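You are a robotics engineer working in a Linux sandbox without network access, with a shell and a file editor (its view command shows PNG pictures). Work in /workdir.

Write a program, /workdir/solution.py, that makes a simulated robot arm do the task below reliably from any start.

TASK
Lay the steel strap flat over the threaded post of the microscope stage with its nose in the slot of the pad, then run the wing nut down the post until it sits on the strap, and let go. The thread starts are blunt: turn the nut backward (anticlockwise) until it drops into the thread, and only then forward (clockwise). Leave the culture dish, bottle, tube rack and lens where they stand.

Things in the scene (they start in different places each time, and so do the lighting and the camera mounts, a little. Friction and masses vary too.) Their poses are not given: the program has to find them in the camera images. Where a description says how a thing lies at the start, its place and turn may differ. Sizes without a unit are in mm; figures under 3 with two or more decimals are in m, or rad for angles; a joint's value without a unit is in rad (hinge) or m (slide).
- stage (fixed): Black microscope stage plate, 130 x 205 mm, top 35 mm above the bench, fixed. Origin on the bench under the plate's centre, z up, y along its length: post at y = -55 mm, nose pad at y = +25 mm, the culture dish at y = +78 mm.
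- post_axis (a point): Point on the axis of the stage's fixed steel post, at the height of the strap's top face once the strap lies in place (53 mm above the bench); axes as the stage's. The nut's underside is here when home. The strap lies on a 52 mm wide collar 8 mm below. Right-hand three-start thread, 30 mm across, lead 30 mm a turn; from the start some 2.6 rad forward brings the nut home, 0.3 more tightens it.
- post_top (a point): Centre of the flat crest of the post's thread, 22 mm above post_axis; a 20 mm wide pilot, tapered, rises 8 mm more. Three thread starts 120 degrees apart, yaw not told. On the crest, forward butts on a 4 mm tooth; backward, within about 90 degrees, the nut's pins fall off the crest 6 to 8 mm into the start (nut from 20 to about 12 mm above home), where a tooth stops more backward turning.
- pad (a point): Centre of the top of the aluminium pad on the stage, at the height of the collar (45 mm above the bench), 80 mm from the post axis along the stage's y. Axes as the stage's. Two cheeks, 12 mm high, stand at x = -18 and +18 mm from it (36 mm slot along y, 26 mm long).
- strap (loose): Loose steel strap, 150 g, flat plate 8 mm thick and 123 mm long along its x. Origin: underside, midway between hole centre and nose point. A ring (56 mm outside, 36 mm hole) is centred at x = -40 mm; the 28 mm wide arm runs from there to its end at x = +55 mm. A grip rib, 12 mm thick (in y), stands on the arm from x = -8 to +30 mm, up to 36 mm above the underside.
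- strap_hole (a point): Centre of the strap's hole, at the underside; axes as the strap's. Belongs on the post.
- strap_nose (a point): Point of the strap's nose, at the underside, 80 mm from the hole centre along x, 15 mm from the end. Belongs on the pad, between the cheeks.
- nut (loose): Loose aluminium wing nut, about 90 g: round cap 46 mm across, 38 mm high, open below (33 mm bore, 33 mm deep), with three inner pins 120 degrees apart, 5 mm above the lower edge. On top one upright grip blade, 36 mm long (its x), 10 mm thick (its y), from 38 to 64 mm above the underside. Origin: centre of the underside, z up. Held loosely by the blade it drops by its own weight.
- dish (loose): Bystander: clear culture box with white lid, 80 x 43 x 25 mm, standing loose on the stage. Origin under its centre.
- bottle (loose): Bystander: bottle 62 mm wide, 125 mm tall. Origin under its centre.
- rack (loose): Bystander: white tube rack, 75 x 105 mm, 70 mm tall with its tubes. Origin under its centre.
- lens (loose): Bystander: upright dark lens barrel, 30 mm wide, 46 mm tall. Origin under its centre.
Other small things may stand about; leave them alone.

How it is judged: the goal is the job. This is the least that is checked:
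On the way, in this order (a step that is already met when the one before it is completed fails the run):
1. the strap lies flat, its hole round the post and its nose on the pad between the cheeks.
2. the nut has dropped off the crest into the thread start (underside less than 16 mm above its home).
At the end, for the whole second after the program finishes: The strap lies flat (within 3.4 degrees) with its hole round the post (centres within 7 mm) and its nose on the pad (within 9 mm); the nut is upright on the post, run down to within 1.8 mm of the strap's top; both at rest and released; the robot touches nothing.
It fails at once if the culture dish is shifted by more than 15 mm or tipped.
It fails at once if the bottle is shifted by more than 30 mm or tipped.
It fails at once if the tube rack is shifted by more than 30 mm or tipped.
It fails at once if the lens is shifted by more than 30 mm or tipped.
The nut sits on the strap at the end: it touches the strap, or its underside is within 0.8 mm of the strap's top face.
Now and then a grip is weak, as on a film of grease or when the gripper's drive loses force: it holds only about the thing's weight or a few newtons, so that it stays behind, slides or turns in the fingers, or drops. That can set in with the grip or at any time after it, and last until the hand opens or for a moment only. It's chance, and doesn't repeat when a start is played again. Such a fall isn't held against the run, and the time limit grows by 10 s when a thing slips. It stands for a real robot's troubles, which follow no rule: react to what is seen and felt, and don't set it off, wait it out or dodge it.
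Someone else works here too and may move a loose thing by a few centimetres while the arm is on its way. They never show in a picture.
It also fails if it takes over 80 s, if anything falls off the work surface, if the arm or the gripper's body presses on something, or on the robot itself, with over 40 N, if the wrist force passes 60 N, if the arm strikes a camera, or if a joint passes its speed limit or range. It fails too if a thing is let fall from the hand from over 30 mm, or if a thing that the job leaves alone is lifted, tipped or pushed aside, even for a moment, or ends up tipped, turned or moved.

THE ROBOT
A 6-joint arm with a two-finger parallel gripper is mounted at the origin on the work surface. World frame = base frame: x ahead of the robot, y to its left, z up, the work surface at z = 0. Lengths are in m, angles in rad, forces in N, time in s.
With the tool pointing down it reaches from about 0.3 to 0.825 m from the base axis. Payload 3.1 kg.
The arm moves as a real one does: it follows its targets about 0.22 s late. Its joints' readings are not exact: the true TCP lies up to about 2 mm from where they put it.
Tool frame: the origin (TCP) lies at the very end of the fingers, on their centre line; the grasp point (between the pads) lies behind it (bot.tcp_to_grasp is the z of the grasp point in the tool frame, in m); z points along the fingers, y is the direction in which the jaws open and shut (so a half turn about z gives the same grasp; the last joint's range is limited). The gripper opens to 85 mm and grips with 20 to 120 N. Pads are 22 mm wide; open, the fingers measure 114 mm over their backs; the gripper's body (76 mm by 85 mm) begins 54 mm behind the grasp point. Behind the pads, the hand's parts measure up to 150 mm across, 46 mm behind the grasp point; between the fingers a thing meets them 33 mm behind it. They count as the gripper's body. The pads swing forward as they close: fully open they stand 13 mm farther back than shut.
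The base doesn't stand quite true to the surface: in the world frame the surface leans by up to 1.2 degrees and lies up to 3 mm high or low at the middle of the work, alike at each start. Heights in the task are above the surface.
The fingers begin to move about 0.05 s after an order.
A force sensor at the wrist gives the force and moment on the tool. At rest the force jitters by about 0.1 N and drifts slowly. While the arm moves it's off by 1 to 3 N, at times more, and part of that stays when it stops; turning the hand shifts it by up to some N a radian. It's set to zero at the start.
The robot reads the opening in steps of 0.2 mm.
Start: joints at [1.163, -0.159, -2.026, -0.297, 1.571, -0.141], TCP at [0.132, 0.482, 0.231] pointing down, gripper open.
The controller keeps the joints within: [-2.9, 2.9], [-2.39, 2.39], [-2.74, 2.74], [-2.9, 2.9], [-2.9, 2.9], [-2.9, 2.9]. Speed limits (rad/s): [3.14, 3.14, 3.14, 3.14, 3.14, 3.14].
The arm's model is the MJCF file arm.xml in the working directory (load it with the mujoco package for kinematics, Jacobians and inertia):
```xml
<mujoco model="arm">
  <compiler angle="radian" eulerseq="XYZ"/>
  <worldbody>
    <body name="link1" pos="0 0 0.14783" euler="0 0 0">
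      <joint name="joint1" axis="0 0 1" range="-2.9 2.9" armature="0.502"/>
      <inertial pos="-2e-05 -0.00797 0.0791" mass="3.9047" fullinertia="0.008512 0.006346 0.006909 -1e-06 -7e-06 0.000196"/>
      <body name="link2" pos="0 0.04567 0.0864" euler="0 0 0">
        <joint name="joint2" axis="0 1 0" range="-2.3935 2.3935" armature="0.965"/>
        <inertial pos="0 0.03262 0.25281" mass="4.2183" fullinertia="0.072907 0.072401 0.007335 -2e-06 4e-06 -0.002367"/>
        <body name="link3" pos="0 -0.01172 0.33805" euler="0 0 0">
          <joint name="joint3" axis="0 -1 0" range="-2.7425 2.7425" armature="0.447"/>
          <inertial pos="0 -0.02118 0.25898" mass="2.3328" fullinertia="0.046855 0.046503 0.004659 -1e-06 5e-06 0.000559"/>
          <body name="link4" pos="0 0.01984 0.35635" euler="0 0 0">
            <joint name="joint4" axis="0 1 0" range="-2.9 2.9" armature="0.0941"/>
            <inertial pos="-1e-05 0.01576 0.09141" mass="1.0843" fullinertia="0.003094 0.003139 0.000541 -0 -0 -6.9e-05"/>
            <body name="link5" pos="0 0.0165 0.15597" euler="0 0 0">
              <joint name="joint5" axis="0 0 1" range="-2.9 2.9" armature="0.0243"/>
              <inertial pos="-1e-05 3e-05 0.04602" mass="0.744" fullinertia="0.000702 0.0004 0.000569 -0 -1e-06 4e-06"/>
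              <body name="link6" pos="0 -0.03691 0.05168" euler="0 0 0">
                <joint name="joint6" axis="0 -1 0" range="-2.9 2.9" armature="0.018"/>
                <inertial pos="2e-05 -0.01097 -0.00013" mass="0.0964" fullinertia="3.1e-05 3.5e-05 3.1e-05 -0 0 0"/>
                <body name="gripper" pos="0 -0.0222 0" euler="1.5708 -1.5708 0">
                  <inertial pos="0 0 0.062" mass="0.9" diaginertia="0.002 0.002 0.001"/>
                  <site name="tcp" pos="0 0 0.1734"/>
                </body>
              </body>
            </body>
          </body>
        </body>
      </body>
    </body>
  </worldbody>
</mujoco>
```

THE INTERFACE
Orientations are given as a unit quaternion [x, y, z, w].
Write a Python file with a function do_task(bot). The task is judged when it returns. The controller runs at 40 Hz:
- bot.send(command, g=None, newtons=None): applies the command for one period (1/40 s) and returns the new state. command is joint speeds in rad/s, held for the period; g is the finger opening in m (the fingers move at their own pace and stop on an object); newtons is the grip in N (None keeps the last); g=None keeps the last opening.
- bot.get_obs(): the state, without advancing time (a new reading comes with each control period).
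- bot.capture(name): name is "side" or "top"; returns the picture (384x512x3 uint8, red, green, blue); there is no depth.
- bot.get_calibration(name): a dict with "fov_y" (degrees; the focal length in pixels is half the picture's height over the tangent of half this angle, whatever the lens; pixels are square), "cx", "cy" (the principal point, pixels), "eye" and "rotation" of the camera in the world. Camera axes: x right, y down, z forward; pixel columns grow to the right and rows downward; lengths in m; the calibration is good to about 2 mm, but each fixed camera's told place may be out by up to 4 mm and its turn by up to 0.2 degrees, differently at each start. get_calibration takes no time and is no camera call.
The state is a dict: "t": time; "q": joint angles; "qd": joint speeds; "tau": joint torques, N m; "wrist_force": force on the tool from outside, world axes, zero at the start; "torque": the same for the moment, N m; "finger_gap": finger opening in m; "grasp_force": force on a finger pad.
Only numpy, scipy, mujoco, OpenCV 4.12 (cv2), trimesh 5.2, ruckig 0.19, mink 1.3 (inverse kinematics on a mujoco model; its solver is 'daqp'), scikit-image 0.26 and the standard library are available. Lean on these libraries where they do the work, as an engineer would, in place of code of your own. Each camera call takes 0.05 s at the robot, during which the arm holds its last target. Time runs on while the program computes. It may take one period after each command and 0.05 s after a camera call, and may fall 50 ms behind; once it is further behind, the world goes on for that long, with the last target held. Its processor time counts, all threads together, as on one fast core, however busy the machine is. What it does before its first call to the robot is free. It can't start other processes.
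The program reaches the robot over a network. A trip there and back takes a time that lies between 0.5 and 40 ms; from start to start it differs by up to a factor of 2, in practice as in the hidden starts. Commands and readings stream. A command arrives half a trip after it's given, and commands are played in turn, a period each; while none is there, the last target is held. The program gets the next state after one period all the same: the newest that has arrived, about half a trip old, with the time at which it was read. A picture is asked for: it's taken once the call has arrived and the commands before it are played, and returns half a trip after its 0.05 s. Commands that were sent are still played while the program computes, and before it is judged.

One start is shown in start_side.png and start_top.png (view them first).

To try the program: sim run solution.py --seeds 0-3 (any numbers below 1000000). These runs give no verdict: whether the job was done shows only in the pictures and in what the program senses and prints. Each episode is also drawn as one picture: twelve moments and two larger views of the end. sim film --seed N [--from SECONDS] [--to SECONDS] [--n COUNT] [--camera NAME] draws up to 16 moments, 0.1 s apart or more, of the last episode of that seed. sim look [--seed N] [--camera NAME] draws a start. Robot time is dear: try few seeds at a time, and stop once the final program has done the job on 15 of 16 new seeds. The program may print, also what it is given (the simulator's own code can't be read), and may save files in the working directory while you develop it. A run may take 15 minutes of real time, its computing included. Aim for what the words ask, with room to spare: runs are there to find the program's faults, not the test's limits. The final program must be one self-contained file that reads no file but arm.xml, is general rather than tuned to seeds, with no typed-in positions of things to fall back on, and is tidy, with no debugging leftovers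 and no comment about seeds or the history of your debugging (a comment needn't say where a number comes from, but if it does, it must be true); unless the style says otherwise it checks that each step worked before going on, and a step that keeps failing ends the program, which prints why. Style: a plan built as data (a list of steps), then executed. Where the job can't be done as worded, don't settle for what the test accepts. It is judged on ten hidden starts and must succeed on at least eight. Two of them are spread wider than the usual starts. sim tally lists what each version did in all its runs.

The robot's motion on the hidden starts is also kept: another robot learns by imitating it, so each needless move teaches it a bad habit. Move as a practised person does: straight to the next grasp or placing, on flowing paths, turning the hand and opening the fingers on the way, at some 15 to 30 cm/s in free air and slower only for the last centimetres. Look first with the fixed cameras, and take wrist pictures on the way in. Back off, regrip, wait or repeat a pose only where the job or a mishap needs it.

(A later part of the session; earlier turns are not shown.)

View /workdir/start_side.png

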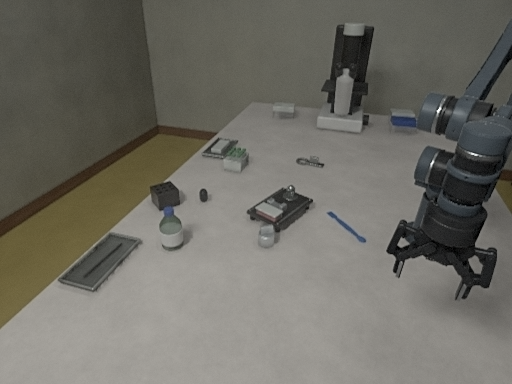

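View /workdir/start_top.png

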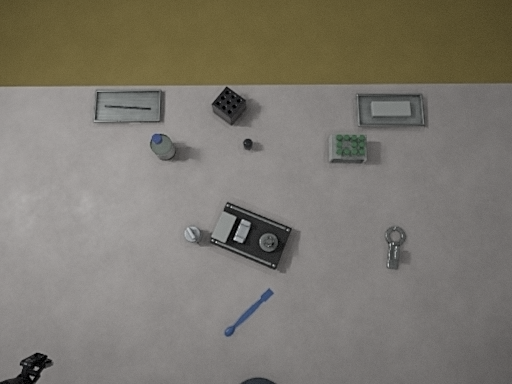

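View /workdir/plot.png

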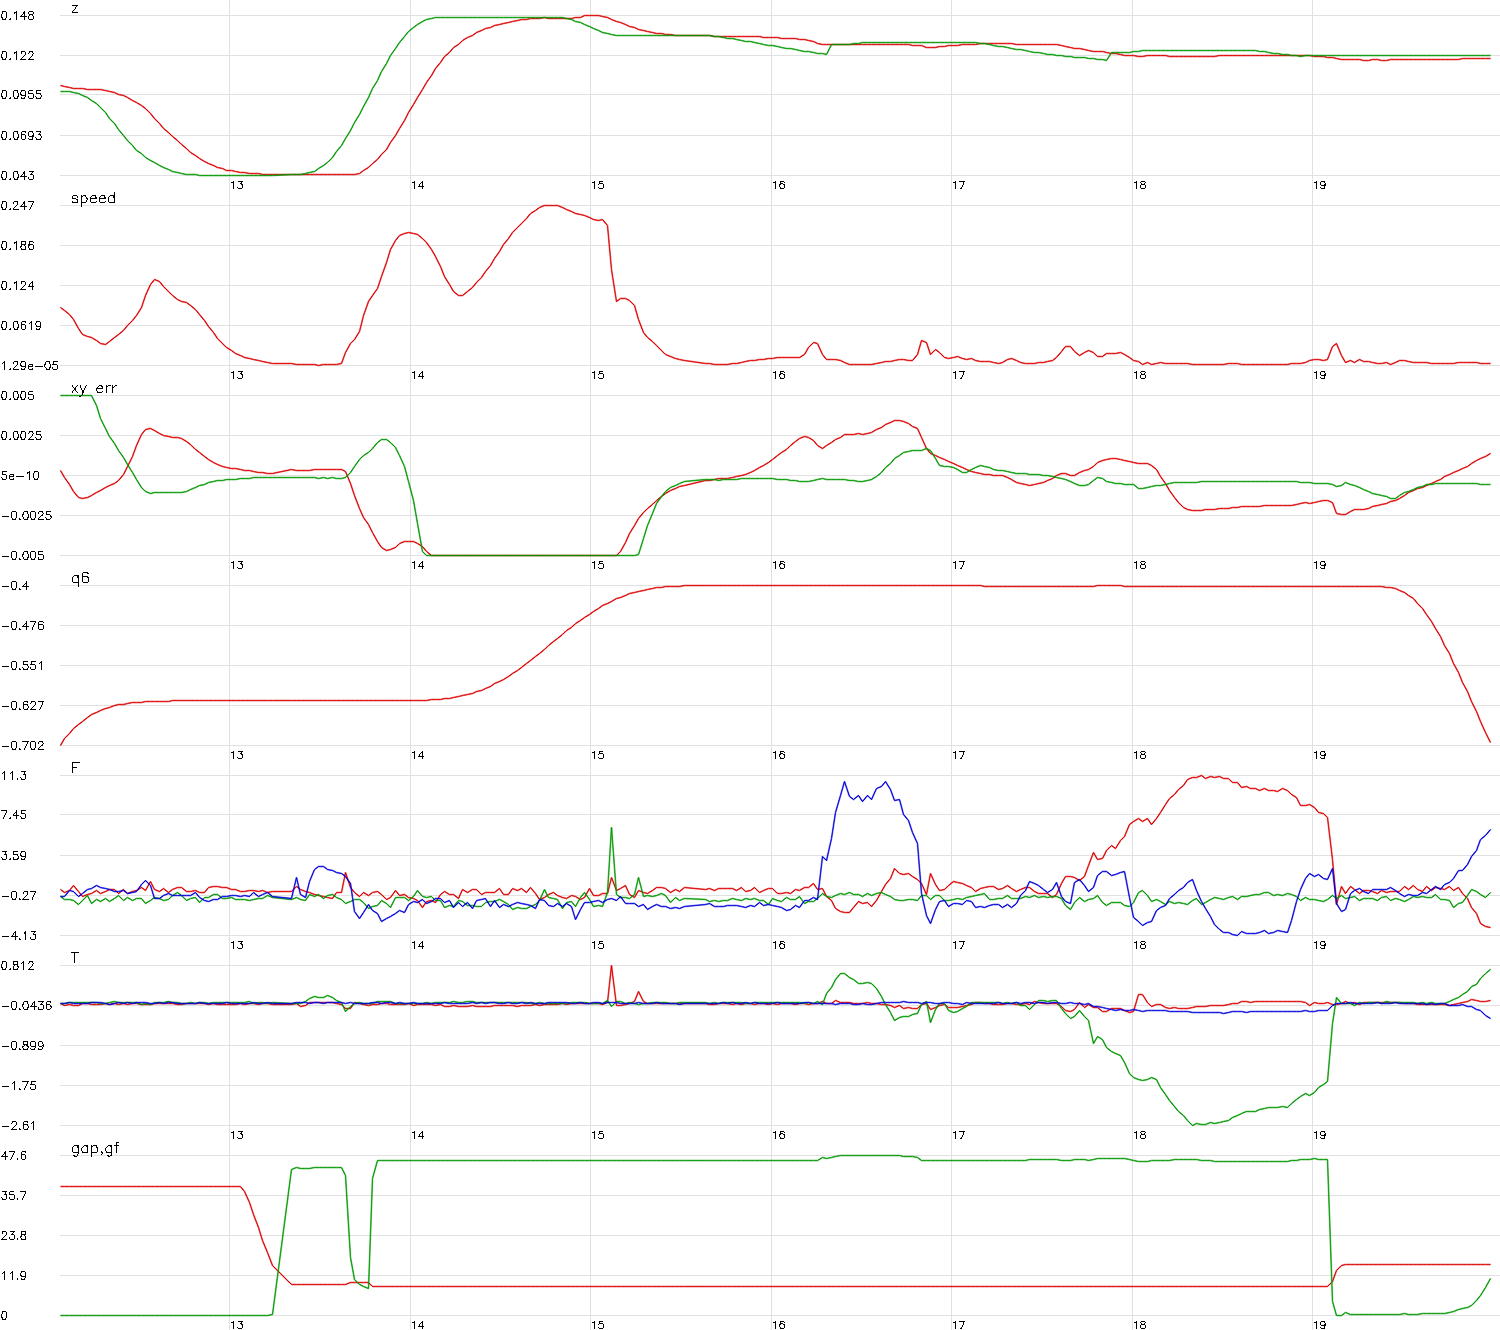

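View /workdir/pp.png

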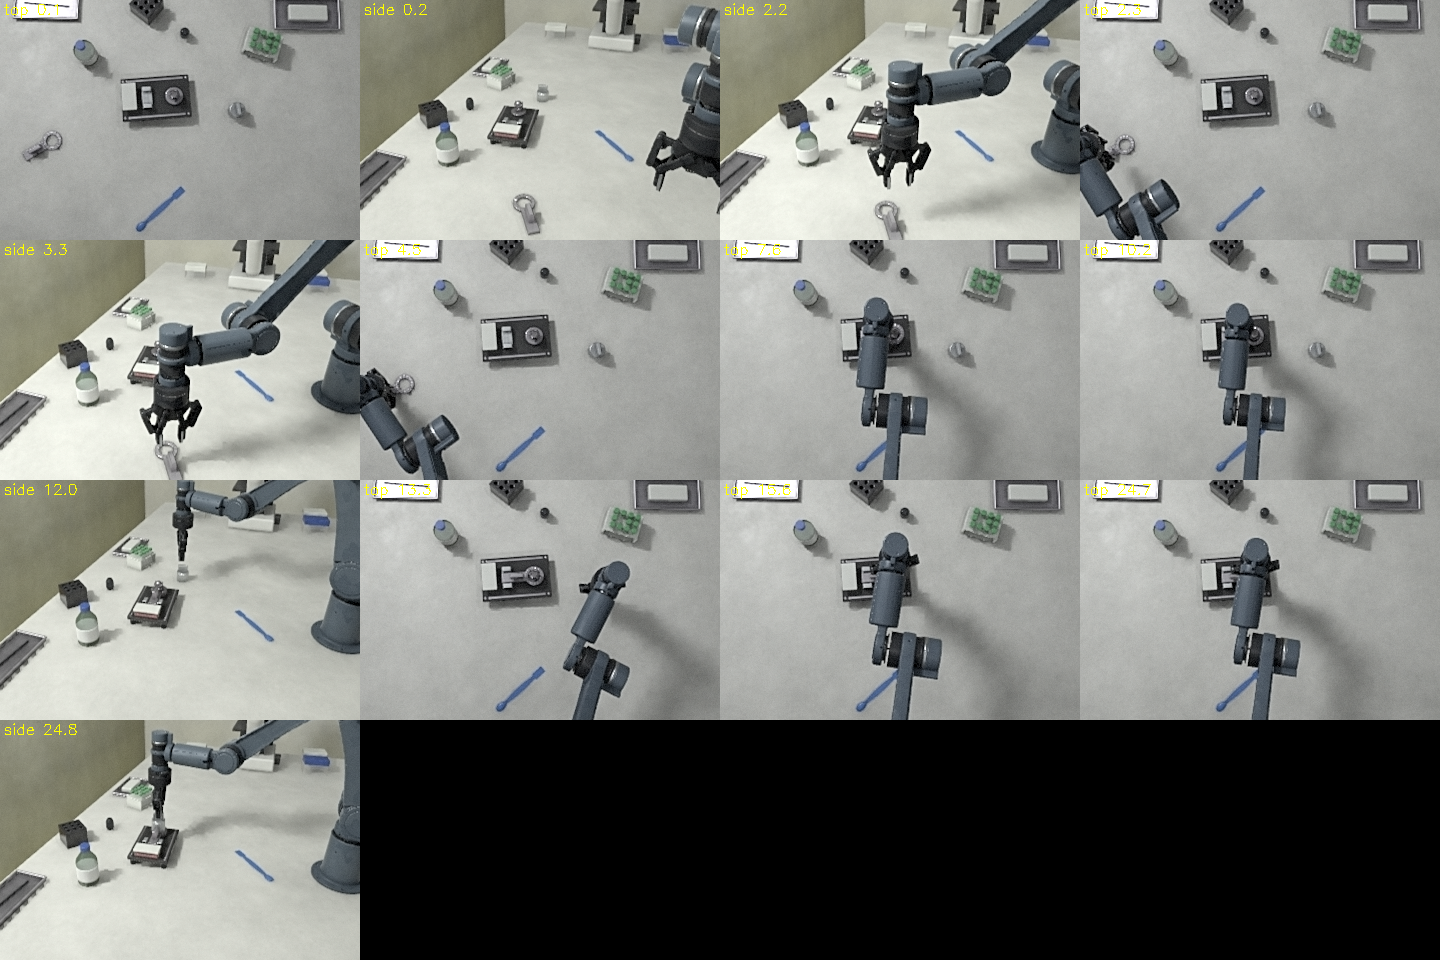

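```bash
cd /workdir; python - <<'E'
s=open('solution.py').read()
def rep(a,b):
    global s
    assert s.count(a)==1,(a,s.count(a)); s=s.replace(a,b)
a=s.index("# ---------------------------------------------------------------- the job")
s=s[:a]+'''# ---------------------------------------------------------------- the job

# along: from the rim's centre to the grasp; tips: height of the fingertips above the underside;
# reach: how far it sticks out from the hand; seat: its underside when set on the post.
Part = namedtuple("Part", "name shape along tips thickness reach seat newtons")
STRAP_PART = Part("strap", STRAP, 42 * MM, 13 * MM, 12 * MM, 70 * MM, COLLAR_Z, 50)
NUT_PART = Part("nut", NUT, 0.0, 43 * MM, 10 * MM, 35 * MM, CREST_Z, 40)

# Where a part was gripped: the hand's xy and yaw, and the fingertips' height over the part's underside.
Hold = namedtuple("Hold", "xy yaw below")


class Job:
    """The steps of the plan and their remedies."""

    def __init__(self, bot):
        self.arm = Arm(bot)
        self.eyes = Eyes(bot, self.arm)
        self.stage, self.bottles, self.seen, self.first_view = None, [], {}, None
        self.hold, self.slipped = None, False
        self.thread_start = None

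    # Looking

    def post(self):
        return self.eyes.place(STAGE, self.stage)

    def survey(self, _):
        top, side = self.eyes.view("top"), self.eyes.view("side")
        self.stage, score = refine([top], STAGE, suspects(top, STAGE, lambda xy: True, 4)[0])
        if score < 0.4:
            raise StepFailed("the stage is not to be seen")
        self.bottles, self.first_view = top.blue_caps(), top
        for part in (STRAP_PART, NUT_PART):
            self.find(part, top, side, lambda xy: not self.on_stage(xy, 10))

    def on_stage(self, xy, margin):
        return covers(self.stage, xy, -47.5 - margin, 157.5 + margin, 65 + margin)

    def find(self, part, top, side, allowed):
        """Search the bench, at the places allowed, for the part lying the right way up."""
        strap = self.seen["strap"] if part is NUT_PART else None

        def free(xy):
            return (allowed(xy) and not (strap and covers(strap.pose, xy, -35, 100, 30))
                    and all(np.linalg.norm(xy - bottle) > 45 * MM for bottle in self.bottles))

        offset = strap.side_offset / 2 if strap else np.array([0, 5 * MM])
        sightings = []
        for pose in suspects(top, part.shape, free, 30 if strap else 8)[:5 if strap else 2]:
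            z = PLATE_Z if self.on_stage(pose[:2], 0) else 0.0
            pose[:2] = top.camera.lift(top.camera.project(np.r_[pose[:2], part.shape.rim_z]), part.shape.rim_z + z)
            sightings.append(sight(top, side, part.shape, pose, offset, z))
        best = max(sightings, key=lambda s: s.top_score + s.side_score, default=None)
        print("  find", part.name, best)
        if best is None or best.top_score + best.side_score < 0.45:
            raise StepFailed(f"the {part.name} is not to be seen standing upright")
        self.seen[part.name] = best

    def has_moved(self, part):
        """Look again from the side; if the part is not where it was, find it nearby."""
        known, shape = self.seen[part.name], part.shape
        same, near, wide = np.zeros(1), square(4 * MM, 2 * MM), square(60 * MM, 4 * MM)
        side = self.eyes.view("side").shifted(known.side_offset)
        here, anywhere = (best_pose([side], shape, known.pose, same, shifts, known.z)[1] for shifts in (near, wide))
        print("  relook", round(self.arm.state["t"], 2), here, anywhere, known.side_score, side.visible(shape, known.pose))
        if here >= max(0.7 * known.side_score * side.visible(shape, known.pose, known.z), 0.93 * anywhere):
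            return False
        top = self.eyes.view("top")
        views = [side, top]
        _, here = best_pose(views, shape, known.pose, same, near, known.z)
        pose, _ = best_pose(views, shape, known.pose, np.arange(-2, 3) * shape.yaws[1] * 1.5, wide, known.z)
        pose, score = refine(views, shape, pose, known.z)
        expected = (known.side_score * side.visible(shape, pose, known.z)
                    + known.top_score * top.visible(shape, pose, known.z))
        print("  moved", pose - known.pose, here, score, expected, [v.visible(shape, pose) for v in views])
        if score < 0.62 * expected:
            raise StepFailed(f"the {part.name} is no longer there")
        if score < 1.1 * here:
            return False
        self.seen[part.name] = known._replace(pose=pose, side_score=refine([side], shape, pose, known.z)[1])
        return True

    def look_for(self, part):
        """Move the arm out of the top camera's way and search wherever the scene has changed."""
        arm = self.arm
        arm.opening = part.thickness + 28 * MM
        bearing = np.arctan2(arm.tcp[1], arm.tcp[0])
        aside = np.clip(bearing + np.copysign(0.55, bearing), -1.4, 1.4)
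        self.travel(0.42 * heading(aside), arm.goal[3] + aside - bearing)
        arm.run()
        arm.run(seconds=0.3)
        top, side = self.eyes.view("top"), self.eyes.view("side")
        change = cv2.blur(sum(abs(now - then) for now, then in zip(top.layers[:2], self.first_view.layers[:2]))
                          * top.open, (21, 21))
        last = self.seen[part.name].pose[:2]

        def allowed(xy):
            u, v = np.clip(top.camera.project(np.r_[xy, part.shape.rim_z]), 0, [511, 383]).astype(int)
            return np.linalg.norm(xy - last) < 30 * MM or change[v, u] > 2 * np.median(change)

        self.find(part, top, side, allowed)

    # Fetching

    def placed_pose(self, part):
        known = self.seen[part.name]
        return self.eyes.place(part.shape, known.pose, known.z)

    def yaw_at_post(self, part, twist):
        """The hand's yaw at the post, for a part held with its x at twist from the hand's."""
        post = self.post()
        straight = self.arm.wrist_angle(post[:2], 0)
        return straight - (THREAD_WRIST if part is NUT_PART else wrap(straight - post[2] - twist))

    def grasp_pose(self, part):
        """Where to grip, with the half turn that makes for the least turning now and on the way to the post."""
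        arm, post, pose = self.arm, self.post(), self.placed_pose(part)
        xy = pose[:2] + part.along * heading(pose[2])
        now = arm.wrist_angle(arm.goal[:2], arm.goal[3])

        def turning(yaw):
            wrist = arm.wrist_angle(xy, yaw)
            later = arm.wrist_angle(post[:2], self.yaw_at_post(part, yaw - pose[2]))
            return abs(wrist - now) + abs(later - wrist) + 100 * (max(abs(wrist), abs(later)) > WRIST_RANGE - 0.2)

        return xy, min(wrap(pose[2]) + np.pi * np.arange(-3, 4), key=turning)

    def travel(self, xy, yaw, load=None):
        """Rise and cross over in one sweep; returns as the crossing ends, for the descent to blend in."""
        arm = self.arm
        start = arm.goal
        below, reach = (self.hold.below, load.reach) if load else (0.0, 35 * MM)
        by_bottle = any(np.linalg.norm(nearest_on_segment(bottle, start[:2], xy) - bottle) < reach + 45 * MM
                        for bottle in self.bottles)
        height = below + (BOTTLE_Z + 15 * MM if by_bottle else CLEAR_Z)
        if start[2] < height:
            arm.go(z=height)
            arm.run(lambda: arm.aim[2] > start[2] + 0.55 * (height - start[2]))
        inmost = nearest_on_segment(np.zeros(2), start[:2], xy)
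        lack = min(INNER_REACH, np.hypot(*xy), np.hypot(*start[:2])) - np.hypot(*inmost)
        cross = arm.go(xy, height, yaw, bow=max(lack, 0) * inmost / np.hypot(*inmost))
        arm.run(lambda: cross.left() < 0.4)

    def lower_hand(self, legs, newtons):
        """Sink through legs of (z, speed); False if the hand met something on the way."""
        arm = self.arm
        zero = arm.tare()
        arm.chain([dict(z=z, speed=speed) for z, speed in legs if z < arm.goal[2]])
        if arm.run(lambda: arm.felt()[2] - zero[2] > newtons, extra=0.1):
            arm.halt()
            arm.base[2] = arm.tcp[2]
            return False
        return True

    def squeeze(self, part, meanwhile=None):
        """Close on the part's rib or blade, and check that it is between the pads."""
        arm = self.arm
        arm.opening, arm.grip = 0.0, part.newtons
        arm.run(seconds=0.25)
        if meanwhile:
            meanwhile()
        arm.run(lambda: arm.gap < 5 * MM or (self.firm(part) and self.holds(part)), seconds=0.6)
        print("  grip", arm.gap, arm.state["grasp_force"], arm.tcp)
        if not self.holds(part):
            raise StepFailed(f"the fingers closed to {arm.gap / MM:.1f} mm, not on the {part.name}")

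    def holds(self, part):
        return -3.5 * MM < self.arm.gap - part.thickness < 1.5 * MM

    def firm(self, part):
        return self.arm.state["grasp_force"] > 0.5 * part.newtons

    def pick(self, part):
        arm = self.arm
        arm.opening, self.hold = part.thickness + 28 * MM, None
        z = self.seen[part.name].z + part.tips
        xy, yaw = self.grasp_pose(part)
        if np.linalg.norm(xy - arm.goal[:2]) > 20 * MM:
            self.travel(xy, yaw)
        else:
            arm.go(xy, yaw=arm.goal[3] + wrap(yaw - arm.goal[3], np.pi))
            arm.run(lambda: arm.gap > part.thickness + 20 * MM, seconds=0.5)
        if arm.goal[2] > z + 35 * MM:
            sink = arm.go(z=z + 35 * MM, speed=0.15)
            arm.run(lambda: sink.left() < 0.2)
        for _ in range(2):
            if not self.has_moved(part):
                break
            xy, yaw = self.grasp_pose(part)
            arm.go(z=z + 45 * MM)
            arm.run(lambda: arm.aim[2] > z + 30 * MM)
            arm.go(xy, yaw=arm.goal[3] + wrap(yaw - arm.goal[3], np.pi))
            arm.run()
        if not self.lower_hand([(z, 0.07)], 6):
            raise StepFailed(f"the fingers landed on something at the {part.name}")
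        self.squeeze(part, meanwhile=self.eyes.true_up)
        self.hold, self.slipped = Hold(arm.tcp[:2], arm.yaw, arm.tcp[2] - self.seen[part.name].z), False
        if not self.firm(part):
            raise StepFailed(f"the grip on the {part.name} is weak")

    def rim_in_hand(self, part):
        """How far the held part's rim centre lies along the hand's x, and the part's twist (whole half turns)."""
        pose = self.placed_pose(part)
        twist = np.pi * round((self.hold.yaw - pose[2]) / np.pi)
        return (pose[:2] - self.hold.xy) @ heading(pose[2] + twist), twist

    def over_post(self, part):
        """The hand's xy and yaw that put the held part's hole on the post."""
        ahead, twist = self.rim_in_hand(part)
        yaw = self.yaw_at_post(part, twist)
        return self.post()[:2] - ahead * heading(yaw), yaw

    def carry(self, part):
        arm = self.arm

        def mind_the_grip():
            if arm.gap < part.thickness - 4 * MM:
                raise StepFailed(f"the {part.name} slipped out of the fingers")
            if not self.firm(part):
                self.slipped = True
                if np.linalg.norm(arm.aim[:2] - self.hold.xy) < 10 * MM:
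                    raise StepFailed(f"the grip on the {part.name} gave way")

        arm.watch = mind_the_grip
        self.travel(*self.over_post(part), load=part)
        if arm.goal[2] > CLEAR_Z + self.hold.below + MM:
            arm.go(z=CLEAR_Z + self.hold.below)
        arm.go(z=PILOT_Z + 5 * MM + self.hold.below, speed=0.025, delay=0.1)
        arm.run(seconds=0.6)
        self.eyes.true_up()
        print("  trim", (self.over_post(part)[0] - arm.goal[:2]) / MM, (arm.tcp - arm.aim[:3]) / MM)
        arm.go(self.over_post(part)[0])
        arm.run(seconds=0.1)

    def retrieve(self, part):
        """After a mishap: set a part that is still held back where it came from, or look for a lost one."""
        arm = self.arm
        if self.hold is None:
            return self.look_for(part)
        by_start = np.linalg.norm(arm.goal[:2] - self.hold.xy) < 20 * MM
        if self.holds(part):
            if by_start:
                arm.go(self.hold.xy, yaw=self.hold.yaw)
            else:
                self.travel(self.hold.xy, self.hold.yaw, load=part)
            arm.run(extra=0.3)
            z = self.seen[part.name].z + self.hold.below
            self.lower_hand([(z + 22 * MM, 0.12), (z, 0.025)], 3)
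        elif not by_start:
            self.look_for(part)

    # Setting on the post

    def feel_down(self, part, legs):
        """Lower the held part through legs of (underside height, speed) until it touches.

        Returns the height of its underside, the force on it and the place of contact from its hole's
        centre; None if it touched nothing.
        """
        arm, below = self.arm, self.hold.below
        zero = arm.tare()
        arm.chain([dict(z=z + below, speed=speed) for z, speed in legs if z + below < arm.goal[2]])

        def touching():
            load = arm.felt() - zero
            if np.linalg.norm(load[:3]) < 1.2:
                zero[:] += 0.15 * load
            return load[2] > 2.2 or np.hypot(*load[:2]) > 5

        if not arm.run(touching, extra=0.25):
            return None
        arm.halt()
        arm.base[2] = arm.tcp[2]
        height = arm.tcp[2] - below
        arm.run(seconds=2 * PERIOD)
        load = np.mean(list(arm.wrenches)[-4:], 0) - zero
        force = load[:3]
        to_sensor = np.r_[-self.rim_in_hand(part)[0] * heading(arm.yaw), SENSOR_BEHIND_TCP + below]
        moment = load[3:] + np.cross(to_sensor, force)
        point = np.array([-moment[1], moment[0]]) / max(force[2], 1.0)
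        print("  touch", round(arm.state["t"], 2), round(height / MM, 1), force, point / MM, "err", (arm.tcp - arm.aim[:3])[:2] / MM)
        return height, force, point

    def step_aside(self, way):
        arm = self.arm
        arm.go(z=arm.goal[2] + 1.5 * MM)
        arm.go(arm.goal[:2] + 2.5 * MM * way / np.linalg.norm(way), delay=0.1)
        arm.run(extra=0.3)

    def lay_strap(self, part):
        arm, post = self.arm, self.post()
        along, across = heading(post[2]), heading(post[2] + np.pi / 2)
        legs = [(CREST_Z - 4 * MM, 0.025), (COLLAR_Z + 5 * MM, 0.04), (COLLAR_Z - 8 * MM, 0.012)]
        low_touches = 0
        for _ in range(8):
            touch = self.feel_down(part, legs)
            if touch is None:
                raise StepFailed("the strap met no collar")
            height, force, point = touch
            sideways = np.hypot(*force[:2]) > 1.5 * force[2]
            if height < COLLAR_Z + 4 * MM and not sideways:
                break
            round_post = height < CREST_Z - 6 * MM
            low_touches += round_post
            if round_post and (self.slipped or low_touches > 2):
                self.square_up(part)
                break
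            on_cheek = round_post and point @ along > 50 * MM
            self.step_aside(force[:2] if sideways else -(point @ across) * across if on_cheek else point)
        else:
            raise StepFailed("the strap does not go over the post")
        arm.watch, arm.opening = None, part.thickness + 28 * MM
        self.eyes.true_up()
        arm.run(lambda: arm.gap > part.thickness + 8 * MM, seconds=1.0)
        self.seen["strap"] = self.seen["strap"]._replace(pose=self.stage, z=COLLAR_Z)

    def square_up(self, part):
        """Let a strap that has shifted in the fingers settle round the post, then centre it by its rib."""
        arm = self.arm
        arm.watch, arm.opening = None, part.thickness + 10 * MM
        arm.run(seconds=0.4)
        flat = self.lower_hand([(COLLAR_Z + self.hold.below, 0.02)], 3)
        self.squeeze(part)
        if not flat:
            raise StepFailed("the strap does not lie flat")

    def set_nut(self, part):
        """Bring the nut over the pilot, then slacken the fingers so that it can centre itself and drop."""
        last_way = np.zeros(2)
        for _ in range(6):
            touch = self.feel_down(part, [(CREST_Z, 0.02)])
            if touch is None:
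                break
            height, force, point = touch
            sideways = np.hypot(*force[:2]) > 1.5 * force[2]
            way = force[:2] if sideways else point
            if height < PILOT_Z - 2 * MM or way @ last_way < 0 or (self.slipped and np.hypot(*point) < 15 * MM):
                break
            last_way = way
            self.step_aside(way)
        else:
            raise StepFailed("the nut does not go over the post")
        self.slacken(part)

    # Turning

    def slacken(self, part):
        arm = self.arm
        arm.watch, arm.opening, arm.grip = None, part.thickness + SLACK, part.newtons
        arm.run(seconds=0.15)

    def turn(self, part, legs, torque):
        """Turn the loosely held nut through legs of (yaw, z, speed), giving way to side loads; True if it stops."""
        arm = self.arm
        way = np.sign(legs[-1][0] - arm.goal[3])
        zero = arm.felt()
        if abs(zero[5] - self.free_wrench[5]) > 0.1:
            zero = self.free_wrench.copy()
        arm.chain([dict(yaw=yaw, z=z, turn_speed=speed) for yaw, z, speed in legs], overlap=0.25)

        def stopped():
            load = arm.felt() - zero
            push = np.array([-load[4] / SENSOR_BEHIND_TCP, load[3] / SENSOR_BEHIND_TCP, load[2]])
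            arm.base[:3] += (push - np.clip(push, -1.5, 1.5)) * 0.5 * MM * PERIOD
            resisting = -way * load[5]
            return resisting > torque or (resisting > 0 and arm.gap > part.thickness + SLACK + 2 * MM)

        if not arm.run(stopped, extra=0.3):
            return False
        arm.halt()
        arm.base[3] = arm.yaw
        return True

    def turn_back(self, part):
        """Only in a thread start can a backward turn be stopped, so a stop shows that the nut has dropped."""
        arm = self.arm
        self.free_wrench = arm.felt()
        y0 = arm.yaw
        arm.go(z=CREST_Z + self.hold.below, speed=0.03)
        if not self.turn(part, [(arm.yaw + arm.state["q"][5] + WRIST_RANGE, None, 0.9)], 0.2):
            raise StepFailed("the nut did not drop into a thread start")
        self.thread_start = arm.yaw
        print("  back", arm.yaw - y0)

    def run_down(self, part):
        arm, z = self.arm, HOME_Z + self.hold.below
        last = max(self.thread_start - 4.2, arm.yaw + arm.state["q"][5] - WRIST_RANGE)
        near_home = np.clip(self.thread_start - 2.8, last, arm.goal[3])
        stopped = self.turn(part, [(near_home, z, 1.6), (last, None, 0.7)], 0.4)
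        turned = self.thread_start - arm.yaw
        print("  fwd", turned, stopped)
        if (stopped and turned < 2.6) or turned > 4.1:
            raise StepFailed(f"the nut did not come home after {turned:.1f} rad", "turn the nut back")
        if not stopped:
            raise StepFailed("the wrist ran out of travel before the nut was tight")

    def fresh_hold(self, part):
        """Take the blade anew, half a turn round if the wrist is near the end of its travel."""
        arm = self.arm
        wrist = arm.state["q"][5]
        if abs(wrist) > WRIST_RANGE - 0.5:
            arm.opening = 55 * MM
            arm.run(seconds=0.4)
            half_turn = np.copysign(np.pi, wrist)
            arm.go(yaw=arm.goal[3] + half_turn)
            arm.run(extra=0.2)
            if self.thread_start is not None:
                self.thread_start += half_turn
        try:
            self.squeeze(part)
        except StepFailed:
            self.look_for(part)
            return "grip the nut"
        self.slacken(part)
        arm.run(seconds=0.15)

    def let_go(self, part):
        arm = self.arm
        arm.opening = part.thickness + 25 * MM
        if not arm.run(lambda: arm.gap > part.thickness + 10 * MM, seconds=1.0):
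            raise StepFailed("the fingers did not open")
        arm.go(z=arm.goal[2] + 60 * MM, speed=0.2)
        arm.run(extra=0.2)


# If a step's check fails, its remedy is applied and the plan goes on from the step named in resume.
Step = namedtuple("Step", "name action part remedy resume")
PLAN = [
    Step("survey the bench", Job.survey, None, None, "survey the bench"),
    Step("grip the strap", Job.pick, STRAP_PART, Job.retrieve, "grip the strap"),
    Step("carry the strap", Job.carry, STRAP_PART, Job.retrieve, "grip the strap"),
    Step("lay the strap", Job.lay_strap, STRAP_PART, Job.retrieve, "grip the strap"),
    Step("grip the nut", Job.pick, NUT_PART, Job.retrieve, "grip the nut"),
    Step("carry the nut", Job.carry, NUT_PART, Job.retrieve, "grip the nut"),
    Step("set the nut on the post", Job.set_nut, NUT_PART, Job.retrieve, "grip the nut"),
    Step("turn the nut back", Job.turn_back, NUT_PART, Job.fresh_hold, "turn the nut back"),
    Step("run the nut down", Job.run_down, NUT_PART, Job.fresh_hold, "run the nut down"),
    Step("let go", Job.let_go, NUT_PART, None, "let go"),
]
TRIES = 4


def do_task(bot):
    job, failures, index = Job(bot), Counter(), 0
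    names = [step.name for step in PLAN]
    while index < len(PLAN):
        step = PLAN[index]
        print(f"{job.arm.state['t']:5.1f} s  {step.name}")
        try:
            step.action(job, step.part)
            index += 1
        except StepFailed as failure:
            print(f"'{step.name}' failed: {failure}")
            job.arm.watch = None
            job.arm.halt()
            failures[step.name] += 1
            try:
                if failures[step.name] == TRIES:
                    raise StepFailed(f"'{step.name}' failed {TRIES} times")
                resume = step.remedy and step.remedy(job, step.part)
            except StepFailed as reason:
                print(f"Stopping, the job is not done: {reason}")
                return
            index = names.index(resume or failure.resume or step.resume)
    print("Done: the strap is laid and the nut is tight on it.")
'''
rep("COLLAR_Z, HOME_Z, CREST_Z, PILOT_Z = 45 * MM,","PLATE_Z, COLLAR_Z, HOME_Z, CREST_Z, PILOT_Z = 35 * MM, 45 * MM,")
rep("LEAD = 30 * MM / (2 * np.pi)\n","SLACK = 3.5 * MM  # between the pads and the blade, while the nut is turned\nTHREAD_WRIST = -0.55  # last joint's angle that leaves room to turn both back and home\n")
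rep("WRIST_RANGE = 2.85\n","WRIST_RANGE = 2.85\nINNER_REACH = 0.38\n")
rep('"pose side_offset top_score side_score"','"pose z side_offset top_score side_score"')
rep("Sighting(found, beside","Sighting(found, z, beside")
rep("min([push, 5.0] / lengths)","min([push, 5.0] / lengths)")
rep("turn_speed=1.6, delay","turn_speed=1.9, delay")
rep('''    def halt(self):''','''    def chain(self, moves, overlap=0.12):
        """Add strokes that flow on, one into the next, from those under way."""
        delay = max([stroke.left() - overlap for stroke in self.strokes if stroke.change[2]] + [0.0])
        for move in moves:
            delay = max(0.0, self.go(delay=delay, **move).left() - overlap)

    def halt(self):''')
rep('''    def run(self, until=None, seconds=None):''','''    def run(self, until=None, seconds=None, extra=0.0):''')
rep("for stroke in self.strokes), default=0)","for stroke in self.strokes), default=0) + extra")
rep("        arm.go(z=CREST_Z + self.hold.below, speed=0.03)\n        if not self.turn(part, [(arm.yaw + arm.state[\"q\"][5] + WRIST_RANGE, None, 0.9)], 0.2):",
"        last = arm.yaw + arm.state[\"q\"][5] + WRIST_RANGE\n        arm.go(z=CREST_Z + self.hold.below, speed=0.03)\n        if not self.turn(part, [(last, None, 0.9)], 0.2):")
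rep("        arm.chain([dict(yaw=yaw, z=z, turn_speed=speed) for yaw, z, speed in legs], overlap=0.25)","        delay = 0.0\n        for yaw, z, speed in legs:\n            delay = max(0.0, arm.go(z=z, yaw=yaw, turn_speed=speed, delay=delay).left() - 0.28)")
rep('''        zero = arm.felt()
        if abs(zero[5] - self.free_wrench[5]) > 0.1:
            zero = self.free_wrench.copy()
''','')
rep("load = arm.felt() - zero\n            push","load = arm.felt() - self.free_wrench\n            push")
rep("        self.free_wrench = arm.felt()\n","")
rep("        arm.run(seconds=0.15)\n\n    def turn(","        arm.run(seconds=0.2)\n        self.free_wrench = arm.felt()\n\n    def turn(")
rep("        self.slacken(part)\n        arm.run(seconds=0.15)\n","        self.slacken(part)\n")
rep("self.thread_start = None\n","self.free_wrench, self.thread_start = None, None\n")
rep('''thickness reach seat newtons")''','''thickness reach newtons")''')
rep("70 * MM, COLLAR_Z, 50","70 * MM, 50");rep("35 * MM, CREST_Z, 40","35 * MM, 40");rep("from the hand; seat: its underside when set on the post.","from the hand.")
open('solution.py','w').write(s)
E
bash run.sh 1 3 7 8 9 10 | grep -v -e Sighting -e drawn -e '1 run' -e printed -e ' cap '; python pl.py 10
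```

View /workdir/plot.png

```text
seed 1: ran (26.14 s, 0.28 s of it while the program computed)
  peaks (forces smoothed over 0.04 s; joint_speed as a share of its limit): {'wrist_N': 7.26, 'joint_speed': 0.5}
      0.0 s  survey the bench
      0.1 s  grip the strap
      relook 3.12 0.525342 0.525342 0.5377738 1.0
      grip 0.01071 53.038288950920105 [0.5705 0.3414 0.0134]
      4.4 s  carry the strap
      trim [ 3.3495 -4.8228] [-2.6475  3.6781  2.5684]
      7.5 s  lay the strap
      touch 9.77 43.9 [-1.0096  0.0171  5.8987] [-47.8739  42.7644] err [0.9347 0.0765]
     10.0 s  grip the nut
      relook 12.82 0.3166315 0.3156401 0.37210968 1.0
      grip 0.009044 42.73326337337494 [ 0.5342 -0.3909  0.0434]
     14.1 s  carry the nut
      trim [-0.1589  0.1878] [-1.8855  1.2756  2.9134]
     17.2 s  set the nut on the post
      touch 18.12 78.6 [-0.5855  0.0095  3.3203] [-3.8852 -2.4752] err [0.6576 0.1233]
     18.3 s  turn the nut back
      back 1.075416678818381
     19.9 s  run the nut down
      fwd 3.661870593379243 True
     23.5 s  let go
    Done: the strap is laid and the nut is tight on it.
seed 3: stopped at 48.80 s: the force at the wrist passed 60 N (48.8 s, 1.32 s of it while the program computed)
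  peaks (forces smoothed over 0.04 s; joint_speed as a share of its limit): {'wrist_N': 60.7, 'joint_speed': 0.6}; upsets: ['strap was moved 25 mm at 1.4 s']
      0.0 s  survey the bench
      0.2 s  grip the strap
      relook 2.61 0.117339276 0.40123063 0.46499193 0.9701343938203201
      moved [-0.013   0.02   -0.0611] 0.114936784 0.6595762 0.6335345107919609 [np.float64(1.0), np.float64(0.43790495272097624)]
      relook 3.58 0.3722981 0.36894503 0.46886954 0.8493691582197818
      grip 0.010948000000000001 53.76422345638275 [0.4154 0.4105 0.0133]
      4.9 s  carry the strap
      trim [-0.7338 -0.0587] [-1.3447  0.2266  2.9774]
      8.1 s  lay the strap
      touch 10.32 43.2 [-0.9701 -0.1631  4.3293] [-19.0766  14.8594] err [ 0.7046 -0.1364]
     10.6 s  grip the nut
      relook 12.6 0.3411492 0.3411492 0.3420262 1.0
      grip 0.009044 43.70993793010712 [ 0.5471 -0.1953  0.0433]
     13.9 s  carry the nut
      trim [-0.0115  0.0494] [ 0.3298 -0.4858  4.4198]
     16.2 s  set the nut on the post
      touch 17.18 76.8 [-0.5956 -0.1626  3.0316] [-4.0825 19.2162] err [ 0.3323 -0.8081]
     17.4 s  turn the nut back
      back 0.10841844778974052
     17.9 s  run the nut down
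      fwd 3.505158185351924 False
    'run the nut down' failed: the wrist ran out of travel before the nut was tight
      grip 0.0016660000000000002 0.0 [ 0.5828 -0.009   0.0969]
     27.3 s  grip the nut
      relook 29.39 0.16847406 0.2910533 0.18781811 1.0
      moved [-0.0025  0.02    0.    ] 0.16847406 0.295664 0.18781810998916626 [np.float64(1.0), np.float64(0.0)]
      relook 30.52 0.29524332 0.29524332 0.295664 1.0
      grip 0.0021420000000000002 0.0 [0.6045 0.1009 0.078 ]
    'grip the nut' failed: the fingers closed to 2.1 mm, not on the nut
     34.6 s  grip the nut
      relook 36.38 0.12576313 0.14034447 0.29378852 0.8538058245107999
      moved [ 0.0044 -0.056  -0.0214] 0.22777161 0.35775667 0.35408910034059565 [np.float64(0.6390756408571447), np.float64(1.0)]
      relook 37.74 0.11725195 0.29602942 0.037045583 1.0
      moved [-0.0035  0.0549  0.0183] 0.11725195 0.33821613 0.06877342990622462 [np.float64(1.0), np.float64(0.0)]
      grip 0.00119 0.0 [0.6032 0.1229 0.078 ]
    'grip the nut' failed: the fingers closed to 1.2 mm, not on the nut
     42.9 s  grip the nut
      relook 44.82 0.06452832 0.22176942 0.18936661 0.984824134032263
      moved [-0.0291 -0.039  -0.0825] 0.08728522 0.3966732 0.4857676305660111 [np.float64(0.8396416829409119), np.float64(1.0)]
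      relook 46.16 0.12580545 0.2691915 0.18708418 1.0
      moved [ 0.002  -0.0565  0.3626] 0.12580545 0.3618293 0.4199632146970458 [np.float64(1.0), np.float64(0.7406232795589435)]
      grip 0.00238 6.717162081913557 [ 0.583  -0.011   0.0827]
    'grip the nut' failed: the fingers closed to 2.4 mm, not on the nut
seed 7: ran (24.04 s, 0.22 s of it while the program computed)
  peaks (forces smoothed over 0.04 s; joint_speed as a share of its limit): {'wrist_N': 7.46, 'joint_speed': 0.67}
      0.0 s  survey the bench
      0.1 s  grip the strap
      relook 2.72 0.44470578 0.4432789 0.456756 1.0
      grip 0.010948000000000001 52.63316631317139 [0.3883 0.2349 0.0134]
      4.0 s  carry the strap
      trim [0.0585 0.3381] [-2.4512  0.293   1.845 ]
      7.0 s  lay the strap
      touch 8.78 49.2 [-0.711  -0.0515  4.0143] [-15.5254  13.9176] err [ 0.7393 -0.2809]
      grip 0.01071 54.40100312232971 [ 0.624  -0.0586  0.0599]
     10.1 s  grip the nut
      relook 11.88 0.24941918 0.24941918 0.25591522 1.0
      grip 0.009044 43.31406533718109 [ 0.5549 -0.1906  0.0433]
     13.1 s  carry the nut
      trim [0.0183 0.0286] [-1.9392  1.9078  2.2703]
     15.2 s  set the nut on the post
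      touch 16.03 78.9 [-0.8026  0.3377  4.5874] [  6.9925 -16.7382] err [ 1.0041 -0.0617]
     16.2 s  turn the nut back
      back 1.1878638348250963
     18.0 s  run the nut down
      fwd 3.585031695956072 True
     21.5 s  let go
    Done: the strap is laid and the nut is tight on it.
seed 8: ran (26.77 s, 0.3 s of it while the program computed)
  peaks (forces smoothed over 0.04 s; joint_speed as a share of its limit): {'wrist_N': 10.75, 'joint_speed': 0.5}; upsets: ['strap was moved 16 mm at 1.6 s']
      0.0 s  survey the bench
      0.1 s  grip the strap
      relook 2.33 0.057650395 0.3121605 0.37283203 0.8656143056332807
      moved [0.0095 0.014  0.    ] 0.1322563 0.57062197 0.5641609158723981 [np.float64(0.9030953097955396), np.float64(0.5152347506801523)]
      relook 3.23 0.2671907 0.24377173 0.33979312 0.7828113045074189
      grip 0.010948000000000001 52.698195576667786 [0.369  0.3984 0.0134]
      4.6 s  carry the strap
      trim [-0.4368 -0.0289] [-1.0268  0.1775  3.0702]
      7.5 s  lay the strap
      touch 9.72 43.2 [-0.5604 -0.2306  3.2092] [-14.1345   8.5256] err [0.5803 0.0114]
      9.9 s  grip the nut
      relook 12.91 0.24878404 0.24878404 0.2691815 1.0
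      grip 0.009044 43.347859382629395 [ 0.5971 -0.3835  0.0433]
     14.2 s  carry the nut
      trim [-0.0717  0.1538] [ 0.0957 -0.3701  5.2468]
     17.4 s  set the nut on the post
      touch 18.23 80.0 [-0.8822  0.0799  4.9324] [ -1.1002 -13.7531] err [ 0.8698 -0.0984]
     18.4 s  turn the nut back
      back 1.6938704813154362
     20.7 s  run the nut down
      fwd 3.5598457652551456 True
     24.2 s  let go
    Done: the strap is laid and the nut is tight on it.
seed 9: ran (26.52 s, 0.35 s of it while the program computed)
  peaks (forces smoothed over 0.04 s; joint_speed as a share of its limit): {'wrist_N': 9.96, 'joint_speed': 0.5}; upsets: ['strap was moved 22 mm at 3.5 s']
      0.0 s  survey the bench
      0.1 s  grip the strap
      relook 4.51 0.109599076 0.36665374 0.44345555 1.0
      moved [-0.0165 -0.0081 -0.0412] 0.10853491 0.3929518 0.46234119154782627 [np.float64(1.0), np.float64(0.04330839035019486)]
      relook 5.42 0.33960968 0.33960968 0.37126446 1.0
      grip 0.010948000000000001 53.25417101383209 [ 0.4378 -0.2592  0.0134]
      6.8 s  carry the strap
      trim [0.7009 1.7186] [-1.7508  0.5657  2.6728]
      9.6 s  lay the strap
      touch 11.68 45.3 [-1.2925  0.0011  5.8711] [-14.2999  29.026 ] err [ 1.0723 -0.3278]
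     11.9 s  grip the nut
      relook 14.24 0.29228404 0.2880862 0.30835247 1.0
      grip 0.009044 44.25446391105652 [0.4184 0.2545 0.0433]
     15.5 s  carry the nut
      trim [ 0.0905 -0.166 ] [0.049  0.0511 4.451 ]
     18.0 s  set the nut on the post
      touch 18.91 78.1 [-0.6671  0.4098  4.0279] [ 15.8379 -30.1954] err [ 0.6818 -0.1246]
     19.1 s  turn the nut back
      back 0.8050372324166223
     20.4 s  run the nut down
      fwd 3.576245937911763 True
     23.9 s  let go
    Done: the strap is laid and the nut is tight on it.
seed 10: ran (26.16 s, 0.23 s of it while the program computed)
  peaks (forces smoothed over 0.04 s; joint_speed as a share of its limit): {'wrist_N': 21.82, 'joint_speed': 0.5}
      0.0 s  survey the bench
      0.1 s  grip the strap
      relook 2.67 0.4754226 0.4754226 0.46736735 1.0
      grip 0.010948000000000001 53.346651792526245 [0.4297 0.3089 0.0132]
      3.9 s  carry the strap
      trim [ 1.3918 -0.0382] [-1.9035  0.9672  2.4968]
      7.1 s  lay the strap
      touch 7.99 76.9 [-0.7885  0.2788  5.7606] [ 4.1497 -7.9979] err [ 1.6129 -0.551 ]
      touch 10.62 43.1 [-2.7496  3.2771  4.5818] [-11.5368  38.492 ] err [ 0.9573 -0.4016]
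     10.9 s  grip the nut
      relook 13.31 0.21299994 0.20486438 0.25246203 1.0
      grip 0.009044 44.23849403858185 [ 0.3813 -0.3412  0.0433]
     14.6 s  carry the nut
      trim [-0.0143  0.1352] [-1.2611  0.1017  3.0235]
     17.3 s  set the nut on the post
      touch 18.2 78.1 [-0.5992  0.27    3.4768] [  6.0477 -15.0459] err [ 0.6362 -0.2619]
     18.4 s  turn the nut back
      back 1.180602328611816
     20.1 s  run the nut down
      fwd 3.5206455318585266 True
     23.6 s  let go
    Done: the strap is laid and the nut is tight on it.
```

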